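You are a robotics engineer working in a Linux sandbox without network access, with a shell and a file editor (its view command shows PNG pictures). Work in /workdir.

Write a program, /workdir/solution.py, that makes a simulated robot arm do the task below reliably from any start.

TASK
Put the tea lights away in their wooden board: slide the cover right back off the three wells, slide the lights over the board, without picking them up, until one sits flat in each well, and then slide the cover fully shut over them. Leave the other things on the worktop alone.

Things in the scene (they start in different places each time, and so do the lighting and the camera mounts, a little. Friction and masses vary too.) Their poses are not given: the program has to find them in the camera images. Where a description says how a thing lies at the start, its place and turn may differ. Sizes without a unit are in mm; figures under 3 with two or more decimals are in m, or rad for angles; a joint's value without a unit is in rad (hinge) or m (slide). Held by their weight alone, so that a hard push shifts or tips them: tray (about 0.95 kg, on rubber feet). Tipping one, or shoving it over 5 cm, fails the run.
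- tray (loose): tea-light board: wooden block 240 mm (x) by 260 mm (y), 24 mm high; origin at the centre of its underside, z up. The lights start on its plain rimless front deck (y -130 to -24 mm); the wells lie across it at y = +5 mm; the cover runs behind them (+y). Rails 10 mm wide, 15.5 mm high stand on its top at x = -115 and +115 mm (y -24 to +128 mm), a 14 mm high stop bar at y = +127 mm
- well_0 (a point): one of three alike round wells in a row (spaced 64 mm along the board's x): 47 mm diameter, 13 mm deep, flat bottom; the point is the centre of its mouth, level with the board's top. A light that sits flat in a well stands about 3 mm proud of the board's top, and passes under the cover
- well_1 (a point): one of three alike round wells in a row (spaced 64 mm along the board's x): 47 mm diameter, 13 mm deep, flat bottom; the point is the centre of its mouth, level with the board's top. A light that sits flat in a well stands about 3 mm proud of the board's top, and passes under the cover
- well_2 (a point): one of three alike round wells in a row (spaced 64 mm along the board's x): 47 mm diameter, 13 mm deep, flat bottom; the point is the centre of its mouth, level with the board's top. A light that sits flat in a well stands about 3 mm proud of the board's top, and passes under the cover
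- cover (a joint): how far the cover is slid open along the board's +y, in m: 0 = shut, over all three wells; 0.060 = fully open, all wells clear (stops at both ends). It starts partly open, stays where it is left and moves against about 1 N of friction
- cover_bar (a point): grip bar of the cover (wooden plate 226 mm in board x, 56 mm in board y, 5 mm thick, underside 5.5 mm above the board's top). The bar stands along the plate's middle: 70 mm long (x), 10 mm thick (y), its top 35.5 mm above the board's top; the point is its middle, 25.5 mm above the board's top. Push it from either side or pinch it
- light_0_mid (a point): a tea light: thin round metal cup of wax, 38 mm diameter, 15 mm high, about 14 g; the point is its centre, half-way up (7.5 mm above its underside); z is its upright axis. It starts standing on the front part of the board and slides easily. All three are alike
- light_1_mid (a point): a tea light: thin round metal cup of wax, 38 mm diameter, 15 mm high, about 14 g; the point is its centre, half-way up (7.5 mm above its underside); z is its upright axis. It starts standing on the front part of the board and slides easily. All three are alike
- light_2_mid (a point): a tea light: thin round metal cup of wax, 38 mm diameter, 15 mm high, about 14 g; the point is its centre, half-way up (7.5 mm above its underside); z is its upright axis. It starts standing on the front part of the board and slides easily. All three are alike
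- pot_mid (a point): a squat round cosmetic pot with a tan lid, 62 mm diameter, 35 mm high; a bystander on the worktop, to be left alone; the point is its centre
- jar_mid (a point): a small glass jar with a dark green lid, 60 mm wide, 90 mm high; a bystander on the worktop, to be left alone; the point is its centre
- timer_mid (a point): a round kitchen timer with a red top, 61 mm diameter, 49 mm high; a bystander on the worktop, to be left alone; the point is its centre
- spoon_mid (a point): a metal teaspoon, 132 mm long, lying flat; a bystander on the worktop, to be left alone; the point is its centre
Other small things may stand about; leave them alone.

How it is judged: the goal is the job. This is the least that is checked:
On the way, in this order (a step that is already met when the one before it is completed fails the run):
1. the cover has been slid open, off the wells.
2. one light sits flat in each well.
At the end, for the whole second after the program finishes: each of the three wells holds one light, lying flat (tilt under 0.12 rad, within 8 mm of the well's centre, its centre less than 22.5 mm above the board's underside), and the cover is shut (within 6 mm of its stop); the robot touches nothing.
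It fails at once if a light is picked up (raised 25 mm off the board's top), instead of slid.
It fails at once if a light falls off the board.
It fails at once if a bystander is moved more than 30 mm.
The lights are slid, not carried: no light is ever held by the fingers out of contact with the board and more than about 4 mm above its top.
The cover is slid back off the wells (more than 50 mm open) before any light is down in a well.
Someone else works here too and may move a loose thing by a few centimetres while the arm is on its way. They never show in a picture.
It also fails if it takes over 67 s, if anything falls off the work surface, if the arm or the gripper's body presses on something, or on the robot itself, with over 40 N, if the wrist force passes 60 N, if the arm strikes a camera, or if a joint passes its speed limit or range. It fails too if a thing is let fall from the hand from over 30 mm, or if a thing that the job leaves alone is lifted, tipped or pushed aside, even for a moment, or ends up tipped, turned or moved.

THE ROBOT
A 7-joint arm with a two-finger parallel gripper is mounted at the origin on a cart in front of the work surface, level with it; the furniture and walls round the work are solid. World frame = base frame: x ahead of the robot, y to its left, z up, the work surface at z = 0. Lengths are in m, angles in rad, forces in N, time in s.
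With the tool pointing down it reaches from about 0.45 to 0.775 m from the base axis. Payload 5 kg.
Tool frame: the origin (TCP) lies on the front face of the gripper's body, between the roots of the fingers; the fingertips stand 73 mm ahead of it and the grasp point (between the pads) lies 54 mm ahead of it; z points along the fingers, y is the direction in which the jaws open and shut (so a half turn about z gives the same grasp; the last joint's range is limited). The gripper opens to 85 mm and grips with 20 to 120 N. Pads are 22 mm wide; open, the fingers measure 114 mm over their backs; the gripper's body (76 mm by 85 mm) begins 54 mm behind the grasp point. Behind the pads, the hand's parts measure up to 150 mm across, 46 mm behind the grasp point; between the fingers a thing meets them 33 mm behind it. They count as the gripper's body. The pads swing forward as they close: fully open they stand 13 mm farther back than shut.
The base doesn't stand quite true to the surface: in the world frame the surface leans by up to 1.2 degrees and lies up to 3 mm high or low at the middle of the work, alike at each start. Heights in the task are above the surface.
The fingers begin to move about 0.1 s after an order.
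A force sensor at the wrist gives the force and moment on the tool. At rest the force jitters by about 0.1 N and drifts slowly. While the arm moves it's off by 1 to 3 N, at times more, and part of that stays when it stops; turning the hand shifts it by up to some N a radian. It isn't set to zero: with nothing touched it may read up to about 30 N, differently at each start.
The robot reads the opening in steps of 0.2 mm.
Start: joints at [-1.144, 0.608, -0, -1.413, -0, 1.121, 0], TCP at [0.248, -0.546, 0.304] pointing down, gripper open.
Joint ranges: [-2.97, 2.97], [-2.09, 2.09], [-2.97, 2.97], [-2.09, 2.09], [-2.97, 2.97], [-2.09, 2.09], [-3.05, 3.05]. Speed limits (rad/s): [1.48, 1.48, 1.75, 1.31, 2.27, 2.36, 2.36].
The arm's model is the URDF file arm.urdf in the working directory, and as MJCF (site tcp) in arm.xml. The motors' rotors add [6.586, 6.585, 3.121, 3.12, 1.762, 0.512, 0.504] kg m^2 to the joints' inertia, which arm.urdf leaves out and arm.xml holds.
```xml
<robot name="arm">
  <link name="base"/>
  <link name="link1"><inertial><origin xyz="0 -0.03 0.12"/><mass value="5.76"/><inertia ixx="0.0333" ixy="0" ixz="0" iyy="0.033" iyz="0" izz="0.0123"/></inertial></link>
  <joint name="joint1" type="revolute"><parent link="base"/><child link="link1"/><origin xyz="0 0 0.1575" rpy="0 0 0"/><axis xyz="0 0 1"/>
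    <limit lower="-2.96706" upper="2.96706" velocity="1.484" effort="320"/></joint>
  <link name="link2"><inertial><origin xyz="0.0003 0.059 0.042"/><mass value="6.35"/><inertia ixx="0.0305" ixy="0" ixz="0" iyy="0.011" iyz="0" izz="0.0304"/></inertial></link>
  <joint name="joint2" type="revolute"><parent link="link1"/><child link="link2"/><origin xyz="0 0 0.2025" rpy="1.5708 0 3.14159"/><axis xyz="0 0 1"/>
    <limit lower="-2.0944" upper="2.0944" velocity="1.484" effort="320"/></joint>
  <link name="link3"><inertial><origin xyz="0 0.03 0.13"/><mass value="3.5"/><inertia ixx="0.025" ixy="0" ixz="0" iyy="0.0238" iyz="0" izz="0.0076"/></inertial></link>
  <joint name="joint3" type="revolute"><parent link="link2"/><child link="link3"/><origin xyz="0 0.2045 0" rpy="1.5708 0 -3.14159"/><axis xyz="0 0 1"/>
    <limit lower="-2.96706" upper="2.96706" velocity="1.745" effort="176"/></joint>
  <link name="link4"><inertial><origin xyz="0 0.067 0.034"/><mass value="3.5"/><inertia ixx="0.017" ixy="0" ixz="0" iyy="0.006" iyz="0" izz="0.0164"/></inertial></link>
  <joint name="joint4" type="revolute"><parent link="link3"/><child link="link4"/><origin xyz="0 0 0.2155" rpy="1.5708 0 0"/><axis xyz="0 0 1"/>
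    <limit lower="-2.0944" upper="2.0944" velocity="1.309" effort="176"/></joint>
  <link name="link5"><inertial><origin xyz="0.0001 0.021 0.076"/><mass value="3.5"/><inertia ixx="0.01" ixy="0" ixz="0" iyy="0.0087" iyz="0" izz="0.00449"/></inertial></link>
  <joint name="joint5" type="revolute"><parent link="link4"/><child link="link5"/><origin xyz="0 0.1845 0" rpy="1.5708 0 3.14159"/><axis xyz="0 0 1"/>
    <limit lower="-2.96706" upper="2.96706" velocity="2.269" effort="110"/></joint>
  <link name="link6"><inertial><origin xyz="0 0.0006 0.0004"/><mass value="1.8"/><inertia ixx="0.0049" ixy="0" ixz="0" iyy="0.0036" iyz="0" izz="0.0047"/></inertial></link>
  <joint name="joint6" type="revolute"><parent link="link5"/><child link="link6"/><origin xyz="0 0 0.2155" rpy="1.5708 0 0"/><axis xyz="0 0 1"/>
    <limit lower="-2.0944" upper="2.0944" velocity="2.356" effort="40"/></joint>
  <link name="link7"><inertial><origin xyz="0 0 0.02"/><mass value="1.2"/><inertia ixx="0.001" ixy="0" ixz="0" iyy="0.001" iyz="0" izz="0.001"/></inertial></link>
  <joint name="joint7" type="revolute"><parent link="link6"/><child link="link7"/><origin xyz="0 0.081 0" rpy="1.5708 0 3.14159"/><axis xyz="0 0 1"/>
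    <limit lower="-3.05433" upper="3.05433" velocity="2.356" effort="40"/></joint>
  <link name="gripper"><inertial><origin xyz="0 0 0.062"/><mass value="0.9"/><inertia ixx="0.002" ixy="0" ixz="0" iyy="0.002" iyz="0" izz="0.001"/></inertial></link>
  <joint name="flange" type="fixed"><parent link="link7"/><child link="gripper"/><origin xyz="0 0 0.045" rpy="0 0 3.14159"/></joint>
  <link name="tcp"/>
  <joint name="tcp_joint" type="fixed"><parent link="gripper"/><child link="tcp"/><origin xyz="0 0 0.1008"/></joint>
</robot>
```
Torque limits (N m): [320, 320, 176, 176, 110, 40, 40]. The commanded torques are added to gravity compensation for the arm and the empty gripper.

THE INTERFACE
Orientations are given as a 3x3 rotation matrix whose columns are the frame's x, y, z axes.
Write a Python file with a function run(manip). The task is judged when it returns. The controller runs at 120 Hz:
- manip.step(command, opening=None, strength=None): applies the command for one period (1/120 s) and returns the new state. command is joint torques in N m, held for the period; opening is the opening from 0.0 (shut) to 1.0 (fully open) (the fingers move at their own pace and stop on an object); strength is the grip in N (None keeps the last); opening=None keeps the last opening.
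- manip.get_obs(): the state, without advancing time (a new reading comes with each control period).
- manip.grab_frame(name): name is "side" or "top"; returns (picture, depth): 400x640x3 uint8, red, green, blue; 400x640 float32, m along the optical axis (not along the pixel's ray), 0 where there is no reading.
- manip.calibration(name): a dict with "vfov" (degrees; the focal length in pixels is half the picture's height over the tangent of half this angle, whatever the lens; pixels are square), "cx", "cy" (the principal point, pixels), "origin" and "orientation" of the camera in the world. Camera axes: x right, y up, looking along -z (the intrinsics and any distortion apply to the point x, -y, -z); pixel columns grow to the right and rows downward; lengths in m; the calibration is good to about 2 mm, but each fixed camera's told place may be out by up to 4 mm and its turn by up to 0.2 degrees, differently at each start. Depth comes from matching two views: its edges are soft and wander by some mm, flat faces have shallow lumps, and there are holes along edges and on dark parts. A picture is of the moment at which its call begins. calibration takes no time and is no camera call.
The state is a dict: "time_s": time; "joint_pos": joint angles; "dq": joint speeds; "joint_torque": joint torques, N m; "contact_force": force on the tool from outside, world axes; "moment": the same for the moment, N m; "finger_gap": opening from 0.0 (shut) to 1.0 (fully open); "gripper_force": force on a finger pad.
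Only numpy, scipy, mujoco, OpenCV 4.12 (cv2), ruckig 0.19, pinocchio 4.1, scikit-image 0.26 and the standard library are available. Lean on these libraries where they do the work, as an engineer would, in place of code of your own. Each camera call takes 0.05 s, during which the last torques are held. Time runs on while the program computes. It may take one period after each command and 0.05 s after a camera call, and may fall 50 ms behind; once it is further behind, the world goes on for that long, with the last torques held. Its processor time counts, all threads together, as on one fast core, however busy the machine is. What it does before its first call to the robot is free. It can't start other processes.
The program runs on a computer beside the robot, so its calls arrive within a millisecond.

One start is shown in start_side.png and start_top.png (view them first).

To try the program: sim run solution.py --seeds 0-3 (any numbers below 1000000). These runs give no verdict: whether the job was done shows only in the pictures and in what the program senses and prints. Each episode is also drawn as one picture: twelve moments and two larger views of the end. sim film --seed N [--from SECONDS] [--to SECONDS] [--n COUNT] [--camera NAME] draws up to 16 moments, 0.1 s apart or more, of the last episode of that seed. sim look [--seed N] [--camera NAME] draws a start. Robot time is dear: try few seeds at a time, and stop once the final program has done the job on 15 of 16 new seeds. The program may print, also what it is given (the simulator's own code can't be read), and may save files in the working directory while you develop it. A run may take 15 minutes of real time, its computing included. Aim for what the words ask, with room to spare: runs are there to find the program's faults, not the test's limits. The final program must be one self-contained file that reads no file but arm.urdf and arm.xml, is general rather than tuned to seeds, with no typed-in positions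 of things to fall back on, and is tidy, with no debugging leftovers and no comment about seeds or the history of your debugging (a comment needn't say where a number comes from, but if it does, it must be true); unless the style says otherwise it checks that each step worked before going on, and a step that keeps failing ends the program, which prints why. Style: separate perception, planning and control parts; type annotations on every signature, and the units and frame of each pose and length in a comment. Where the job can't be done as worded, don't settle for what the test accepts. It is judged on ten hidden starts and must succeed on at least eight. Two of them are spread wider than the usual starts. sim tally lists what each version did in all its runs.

View /workdir/start_side.png

View /workdir/start_top.png

```bash
cd /workdir; ls -la; cat arm.xml; sim --help; nproc; python -V
```

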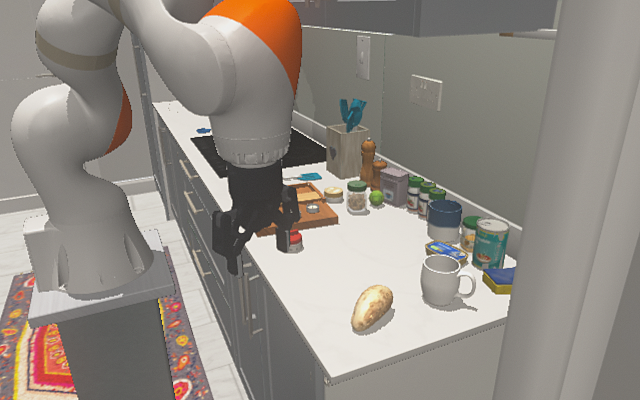

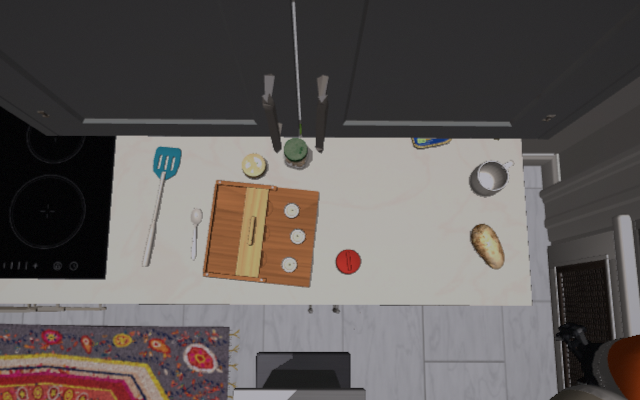

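```text
total 652
drwxr-xr-x  3 agent agent   4096 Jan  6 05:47 .
drwxr-xr-x 23 root  root    4096 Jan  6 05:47 ..
-rw-r--r--  1 agent agent   3293 Jan  1  1970 arm.urdf
-rw-r--r--  1 agent agent   2247 Jan  1  1970 arm.xml
drwxr-xr-x  2 agent agent   4096 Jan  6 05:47 pics
-rw-r--r--  1 agent agent 362671 Jan  1  1970 start_side.png
-rw-r--r--  1 agent agent 278765 Jan  1  1970 start_top.png
<mujoco model="arm">
  <compiler angle="radian" eulerseq="XYZ"/>
  <worldbody>
    <body name="link1" pos="0 0 0.1575" euler="0 0 0">
      <joint name="joint1" axis="0 0 1" range="-2.96706 2.96706" armature="6.59"/>
      <inertial pos="0 -0.03 0.12" mass="5.76" fullinertia="0.0333 0.033 0.0123 0 0 0"/>
      <body name="link2" pos="0 0 0.2025" euler="1.5708 0 3.14159">
        <joint name="joint2" axis="0 0 1" range="-2.0944 2.0944" armature="6.58"/>
        <inertial pos="0.0003 0.059 0.042" mass="6.35" fullinertia="0.0305 0.011 0.0304 0 0 0"/>
        <body name="link3" pos="0 0.2045 0" euler="1.5708 0 -3.14159">
          <joint name="joint3" axis="0 0 1" range="-2.96706 2.96706" armature="3.12"/>
          <inertial pos="0 0.03 0.13" mass="3.5" fullinertia="0.025 0.0238 0.0076 0 0 0"/>
          <body name="link4" pos="0 0 0.2155" euler="1.5708 0 0">
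            <joint name="joint4" axis="0 0 1" range="-2.0944 2.0944" armature="3.12"/>
            <inertial pos="0 0.067 0.034" mass="3.5" fullinertia="0.017 0.006 0.0164 0 0 0"/>
            <body name="link5" pos="0 0.1845 0" euler="1.5708 0 3.14159">
              <joint name="joint5" axis="0 0 1" range="-2.96706 2.96706" armature="1.76"/>
              <inertial pos="0.0001 0.021 0.076" mass="3.5" fullinertia="0.01 0.0087 0.00449 0 0 0"/>
              <body name="link6" pos="0 0 0.2155" euler="1.5708 0 0">
                <joint name="joint6" axis="0 0 1" range="-2.0944 2.0944" armature="0.512"/>
                <inertial pos="0 0.0006 0.0004" mass="1.8" fullinertia="0.0049 0.0036 0.0047 0 0 0"/>
                <body name="link7" pos="0 0.081 0" euler="1.5708 0 3.14159">
                  <joint name="joint7" axis="0 0 1" range="-3.05433 3.05433" armature="0.504"/>
                  <inertial pos="0 0 0.02" mass="1.2" fullinertia="0.001 0.001 0.001 0 0 0"/>
                  <body name="gripper" pos="0 0 0.045" euler="0 0 3.14159">
                    <inertial pos="0 0 0.062" mass="0.9" diaginertia="0.002 0.002 0.001"/>
                    <site name="tcp" pos="0 0 0.1008"/>
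                  </body>
                </body>
              </body>
            </body>
          </body>
        </body>
      </body>
    </body>
  </worldbody>
</mujoco>usage: sim [-h] {run,look,film,tally} ...

positional arguments:
  {run,look,film,tally}

options:
  -h, --help            show this help message and exit
4
Python 3.13.15
```

```bash
cd /workdir; for c in run look film tally; do sim $c --help; done; ls pics; for s in 0 1 2 3 4 5; do sim look --seed $s --camera top; done
```

```text
usage: sim run [-h] [--seeds SEEDS] [--film] program

positional arguments:
  program

options:
  -h, --help     show this help message and exit
  --seeds SEEDS
  --film
usage: sim look [-h] [--seed SEED] [--camera CAMERA]

options:
  -h, --help       show this help message and exit
  --seed SEED
  --camera CAMERA
usage: sim film [-h] [--seed SEED] [--from START] [--to STOP] [--n N]
                [--camera CAMERA]

options:
  -h, --help       show this help message and exit
  --seed SEED
  --from START
  --to STOP
  --n N
  --camera CAMERA
usage: sim tally [-h] [program]

positional arguments:
  program

options:
  -h, --help  show this help message and exit
picture: /workdir/pics/look_1.png
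picture: /workdir/pics/look_2.png
picture: /workdir/pics/look_3.png
picture: /workdir/pics/look_4.png
picture: /workdir/pics/look_5.png
picture: /workdir/pics/look_6.png
```

```bash
cd /workdir; mkdir -p data; cat > cap.py <<'E'
import numpy as np, pickle, time, os
def run(manip):
    o=manip.get_obs()
    d={'obs':o}
    for c in ('top','side'):
        d[c]=[manip.grab_frame(c) for _ in range(3 if c=='top' else 1)]
        d[c+'_cal']=manip.calibration(c)
    n=len(os.listdir('data'))
    pickle.dump(d,open(f'data/s{n}.pkl','wb'))
    print(n,o,d['top_cal'],d['side_cal'])
E
sim run cap.py --seeds 0-0; ls data pics; python -c "
import cv2,numpy as np
im=[cv2.imread(f'pics/look_{i}.png') for i in range(1,7)]
print(im[0].shape)
cv2.imwrite('m.png',np.vstack([np.hstack(im[i:i+2]) for i in (0,2,4)]))"
```

View /workdir/m.png

```text
seed 0: ran (1.5 s)
  peaks (forces smoothed over 0.04 s; joint_speed as a share of its limit): {'wrist_N': 0.39, 'joint_speed': 0.01}
  printed:
    0 {'time_s': 0.0, 'joint_pos': array([-1.14402331e+00,  6.08332309e-01,  6.59630271e-05, -1.41359517e+00,
            1.94586669e-05,  1.12052477e+00,  5.28590435e-05]), 'dq': array([-1.38277509e-03, -5.74668327e-04, -1.13928661e-03, -4.52271017e-05,
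            6.52104799e-04,  2.12137195e-03,  2.10212813e-04]), 'joint_torque': array([-5.05386701e-01, -5.84366895e+01, -7.23662673e-01,  2.37925904e+01,
           -6.62588230e-01,  2.20880414e-02,  1.00117843e-02]), 'contact_force': array([  6.92471264,  13.36411515, -22.38838898]), 'moment': array([ 0.42219594, -0.02389123,  0.11501539]), 'gripper_force': 0.0, 'finger_gap': 0.9998009367681499} {'vfov': 40.75018897006012, 'cx': 316.1779972909499, 'cy': 204.25017123708065, 'origin': array([ 0.34415786, -0.01212158,  1.35056231]), 'orientation': array([[ 0.00397294,  0.9814882 , -0.19148138],
           [-0.99997961,  0.00485669,  0.00414624],
           [ 0.00499945,  0.19146101,  0.98148749]])} {'vfov': 46.33395652811301, 'cx': 315.7507372346217, 'cy': 199.1743387954251, 'origin': array([ 0.0469862 , -1.12908792,  0.57100759]), 'orientation': array([[ 0.89557483,  0.18042075, -0.40668672],
           [-0.4448044 ,  0.34308608, -0.82730949],
           [-0.00973524,  0.92181359,  0.3875112 ]])}
1 run
data:
s0.pkl

pics:
look_1.png
look_2.png
look_3.png
look_4.png
look_5.png
look_6.png
(400, 640, 3)
```

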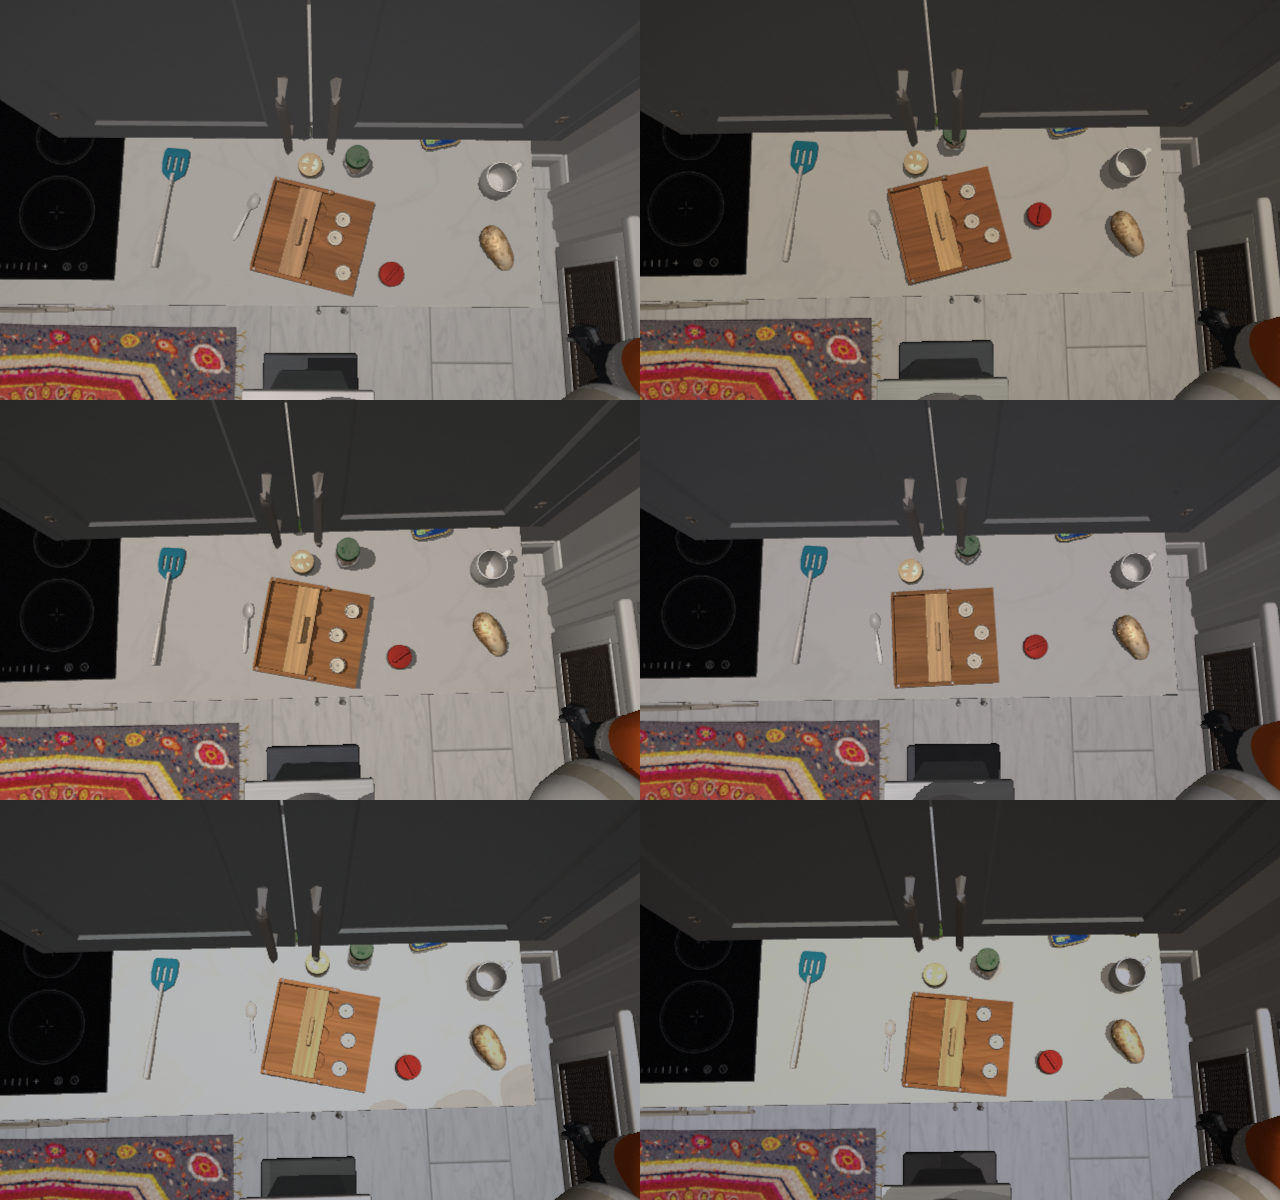

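```bash
cd /workdir; sed -i 's/print(n,o.*/print(n)/' cap.py; for s in 1 2 3 4 5 6 7 8 9 10 11; do sim run cap.py --seeds $s-$s | tail -2|head -1; done; cat > u.py <<'E'
import numpy as np,pickle,cv2
def load(n): return pickle.load(open(f'data/s{n}.pkl','rb'))
def cloud(dep,c):
    f=200/np.tan(np.radians(c['vfov'])/2)
    v,u=np.mgrid[:400,:640]
    p=np.stack([(u-c['cx'])/f*dep,-(v-c['cy'])/f*dep,-dep],-1)
    return p@c['orientation'].T+c['origin']
E
python -c "
from u import *
import matplotlib
" ; python -c "
from u import *
d=load(0);im,dep=d['top'][0];P=cloud(dep,d['top_cal'])
def col(z,a,b): 
    o=cv2.applyColorMap(np.clip((z-a)/(b-a)*255,0,255).astype(np.uint8),cv2.COLORMAP_TURBO);o[dep==0]=0;return o
s=np.s_[130:310,220:420]
R=lambda x:cv2.resize(x,None,fx=4,fy=4,interpolation=cv2.INTER_NEAREST)
a=np.hstack([R(im[s][...,::-1]),R(col(P[...,2],-.01,.07)[s])])
b=np.hstack([col(P[...,2],0,1.2),col(P[...,0],.3,1.0),np.zeros((400,320,3),np.uint8)])
cv2.imwrite('m.png',np.vstack([a,b]))
for v in range(0,170,8): print(v,P[v,283].round(3),P[v,335].round(3),P[v,230].round(3))
print(np.std(d['top'][0][1][s]-d['top'][1][1][s]), np.median(np.abs(d['top'][0][1][s]-d['top'][1][1][s])))
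"
```

View /workdir/m.png

```text
    1
    2
    3
    4
    5
    6
    7
    8
    9
    10
    11
0 [0.605 0.015 0.929] [ 0.605 -0.029  0.93 ] [0.612 0.063 0.918]
8 [0.606 0.016 0.915] [ 0.607 -0.03   0.915] [0.61  0.064 0.908]
16 [0.606 0.017 0.903] [ 0.605 -0.03   0.904] [0.61  0.066 0.895]
24 [0.605 0.018 0.889] [ 0.606 -0.031  0.889] [0.611 0.069 0.879]
32 [0.605 0.018 0.875] [ 0.606 -0.032  0.875] [0.611 0.071 0.864]
40 [0.606 0.019 0.858] [ 0.606 -0.032  0.858] [0.611 0.074 0.847]
48 [0.606 0.02  0.841] [ 0.605 -0.033  0.843] [0.611 0.076 0.83 ]
56 [0.607 0.021 0.821] [ 0.606 -0.033  0.825] [0.611 0.079 0.812]
64 [0.607 0.022 0.802] [ 0.606 -0.034  0.805] [0.612 0.082 0.792]
72 [0.607 0.023 0.783] [ 0.607 -0.035  0.784] [0.612 0.085 0.771]
80 [0.602 0.024 0.771] [ 0.602 -0.036  0.772] [0.612 0.089 0.749]
88 [0.593 0.024 0.77 ] [ 0.592 -0.036  0.773] [0.611 0.092 0.726]
96 [0.588 0.025 0.758] [ 0.585 -0.036  0.768] [0.613 0.097 0.696]
104 [0.569 0.023 0.782] [ 0.568 -0.035  0.786] [0.614 0.101 0.667]
112 [0.567 0.024 0.763] [ 0.566 -0.036  0.766] [0.614 0.105 0.638]
120 [0.566 0.025 0.738] [ 0.566 -0.037  0.74 ] [0.614 0.111 0.604]
128 [0.567 0.027 0.707] [ 0.344 -0.012  1.351] [0.609 0.114 0.583]
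136 [0.576 0.031 0.647] [ 0.57  -0.04   0.666] [0.611 0.121 0.538]
144 [ 0.344 -0.012  1.351] [ 0.344 -0.012  1.351] [0.767 0.208 0.   ]
152 [0.743 0.069 0.009] [ 0.344 -0.012  1.351] [0.744 0.206 0.005]
160 [0.724 0.069 0.002] [ 0.725 -0.066 -0.   ] [0.722 0.205 0.005]
168 [ 0.703  0.069 -0.002] [ 0.703 -0.066  0.003] [ 0.703  0.206 -0.004]
0.24421069 0.0029309392
Traceback (most recent call last):
  File "<string>", line 3, in <module>
    import matplotlib
ModuleNotFoundError: No module named 'matplotlib'
```

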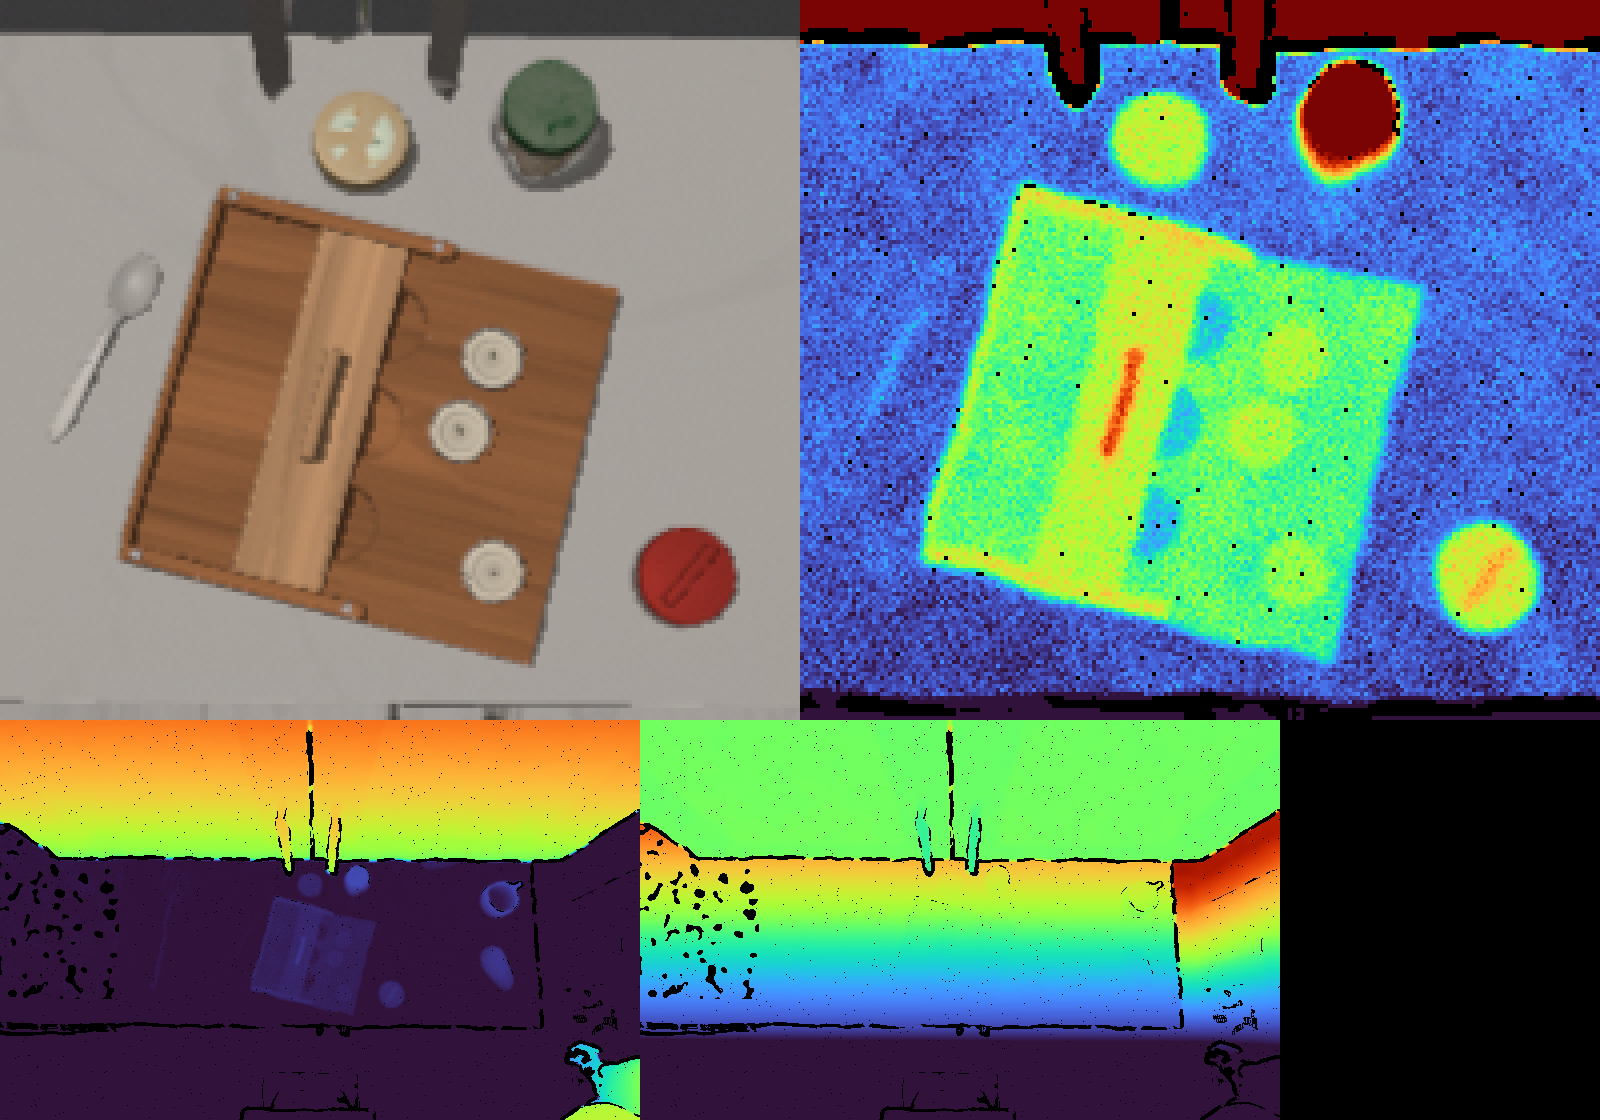

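```bash
cd /workdir; cat > v.py <<'E'
from u import *
rows=[]
for n in range(12):
    d=load(n);im,dep=d['top'][0];c=d['top_cal'];P=cloud(dep,c)
    m=(dep>0)&(abs(P[...,2])<.015)&(P[...,0]>.42)&(P[...,0]<.75)&(abs(P[...,1])<.45)
    p=P[m];A=np.c_[p[:,0]-.55,p[:,1],np.ones(len(p))]
    k=np.linalg.lstsq(A,p[:,2],rcond=None)[0]
    Ps=cloud(d['side'][0][1],d['side_cal']);ms=(d['side'][0][1]>0)&(Ps[...,0]>.58)&(Ps[...,0]<.85)&(Ps[...,2]>.4)&(abs(Ps[...,1])<.45)
    print(n,k.round(4),c['origin'].round(3),np.median(im[m],0),np.percentile(Ps[ms][:,2],[1,5,50]).round(3))
    s=np.s_[160:300,195:390]
    f=im.astype(float)/np.median(im[m],0)
    if n in(0,2,4,7,9,11):
        g=lambda x:cv2.cvtColor(np.clip(x*255,0,255).astype(np.uint8),cv2.COLOR_GRAY2BGR)
        r=np.hstack([im[s][...,::-1],g((f[...,2]/f[...,0])[s]*.9),g(((f[...,1]/f[...,0])[s]-.5)*2)])
        rows.append(cv2.resize(r,None,fx=3,fy=3,interpolation=cv2.INTER_NEAREST))
cv2.imwrite('m.png',np.vstack(rows[:3]));cv2.imwrite('m2.png',np.vstack(rows[3:]))
E
python v.py
```

View /workdir/m.png

View /workdir/m2.png

```text
0 [ 0.0092 -0.0013 -0.0005] [ 0.344 -0.012  1.351] [167. 161. 155.] [0.529 0.533 0.553]
1 [ 0.0066  0.0003 -0.0003] [ 0.346 -0.024  1.348] [163. 154. 141.] [0.524 0.534 0.55 ]
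2 [ 0.0132  0.0004 -0.0002] [ 0.331 -0.03   1.374] [172. 166. 158.] [0.534 0.54  0.567]
3 [ 0.0081 -0.0041  0.0008] [ 0.346 -0.031  1.37 ] [165. 160. 158.] [0.528 0.534 0.559]
4 [ 0.005  -0.0019 -0.0044] [ 0.348 -0.025  1.345] [181. 182. 183.] [0.531 0.536 0.565]
5 [ 0.006  -0.0011 -0.0044] [ 0.322 -0.024  1.374] [177. 178. 172.] [0.535 0.54  0.559]
6 [ 0.0104 -0.0027 -0.001 ] [ 0.33  -0.044  1.374] [152. 150. 153.] [0.536 0.54  0.565]
7 [ 0.0163 -0.0011  0.0032] [ 0.348 -0.014  1.344] [154. 149. 145.] [0.53  0.536 0.562]
8 [ 0.0119 -0.0012  0.0037] [ 0.321 -0.017  1.364] [176. 178. 163.] [0.525 0.535 0.551]
9 [ 0.0113 -0.0019  0.0016] [ 0.318 -0.03   1.37 ] [179. 174. 167.] [0.53  0.536 0.562]
10 [0.0088 0.0011 0.0016] [ 0.334 -0.027  1.378] [168. 159. 151.] [0.533 0.538 0.561]
11 [ 0.0066 -0.0023  0.0004] [ 0.324 -0.026  1.345] [165. 159. 155.] [0.535 0.541 0.57 ]
/workdir/v.py:14: RuntimeWarning: divide by zero encountered in divide
  r=np.hstack([im[s][...,::-1],g((f[...,2]/f[...,0])[s]*.9),g(((f[...,1]/f[...,0])[s]-.5)*2)])
/workdir/v.py:14: RuntimeWarning: invalid value encountered in divide
  r=np.hstack([im[s][...,::-1],g((f[...,2]/f[...,0])[s]*.9),g(((f[...,1]/f[...,0])[s]-.5)*2)])
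```

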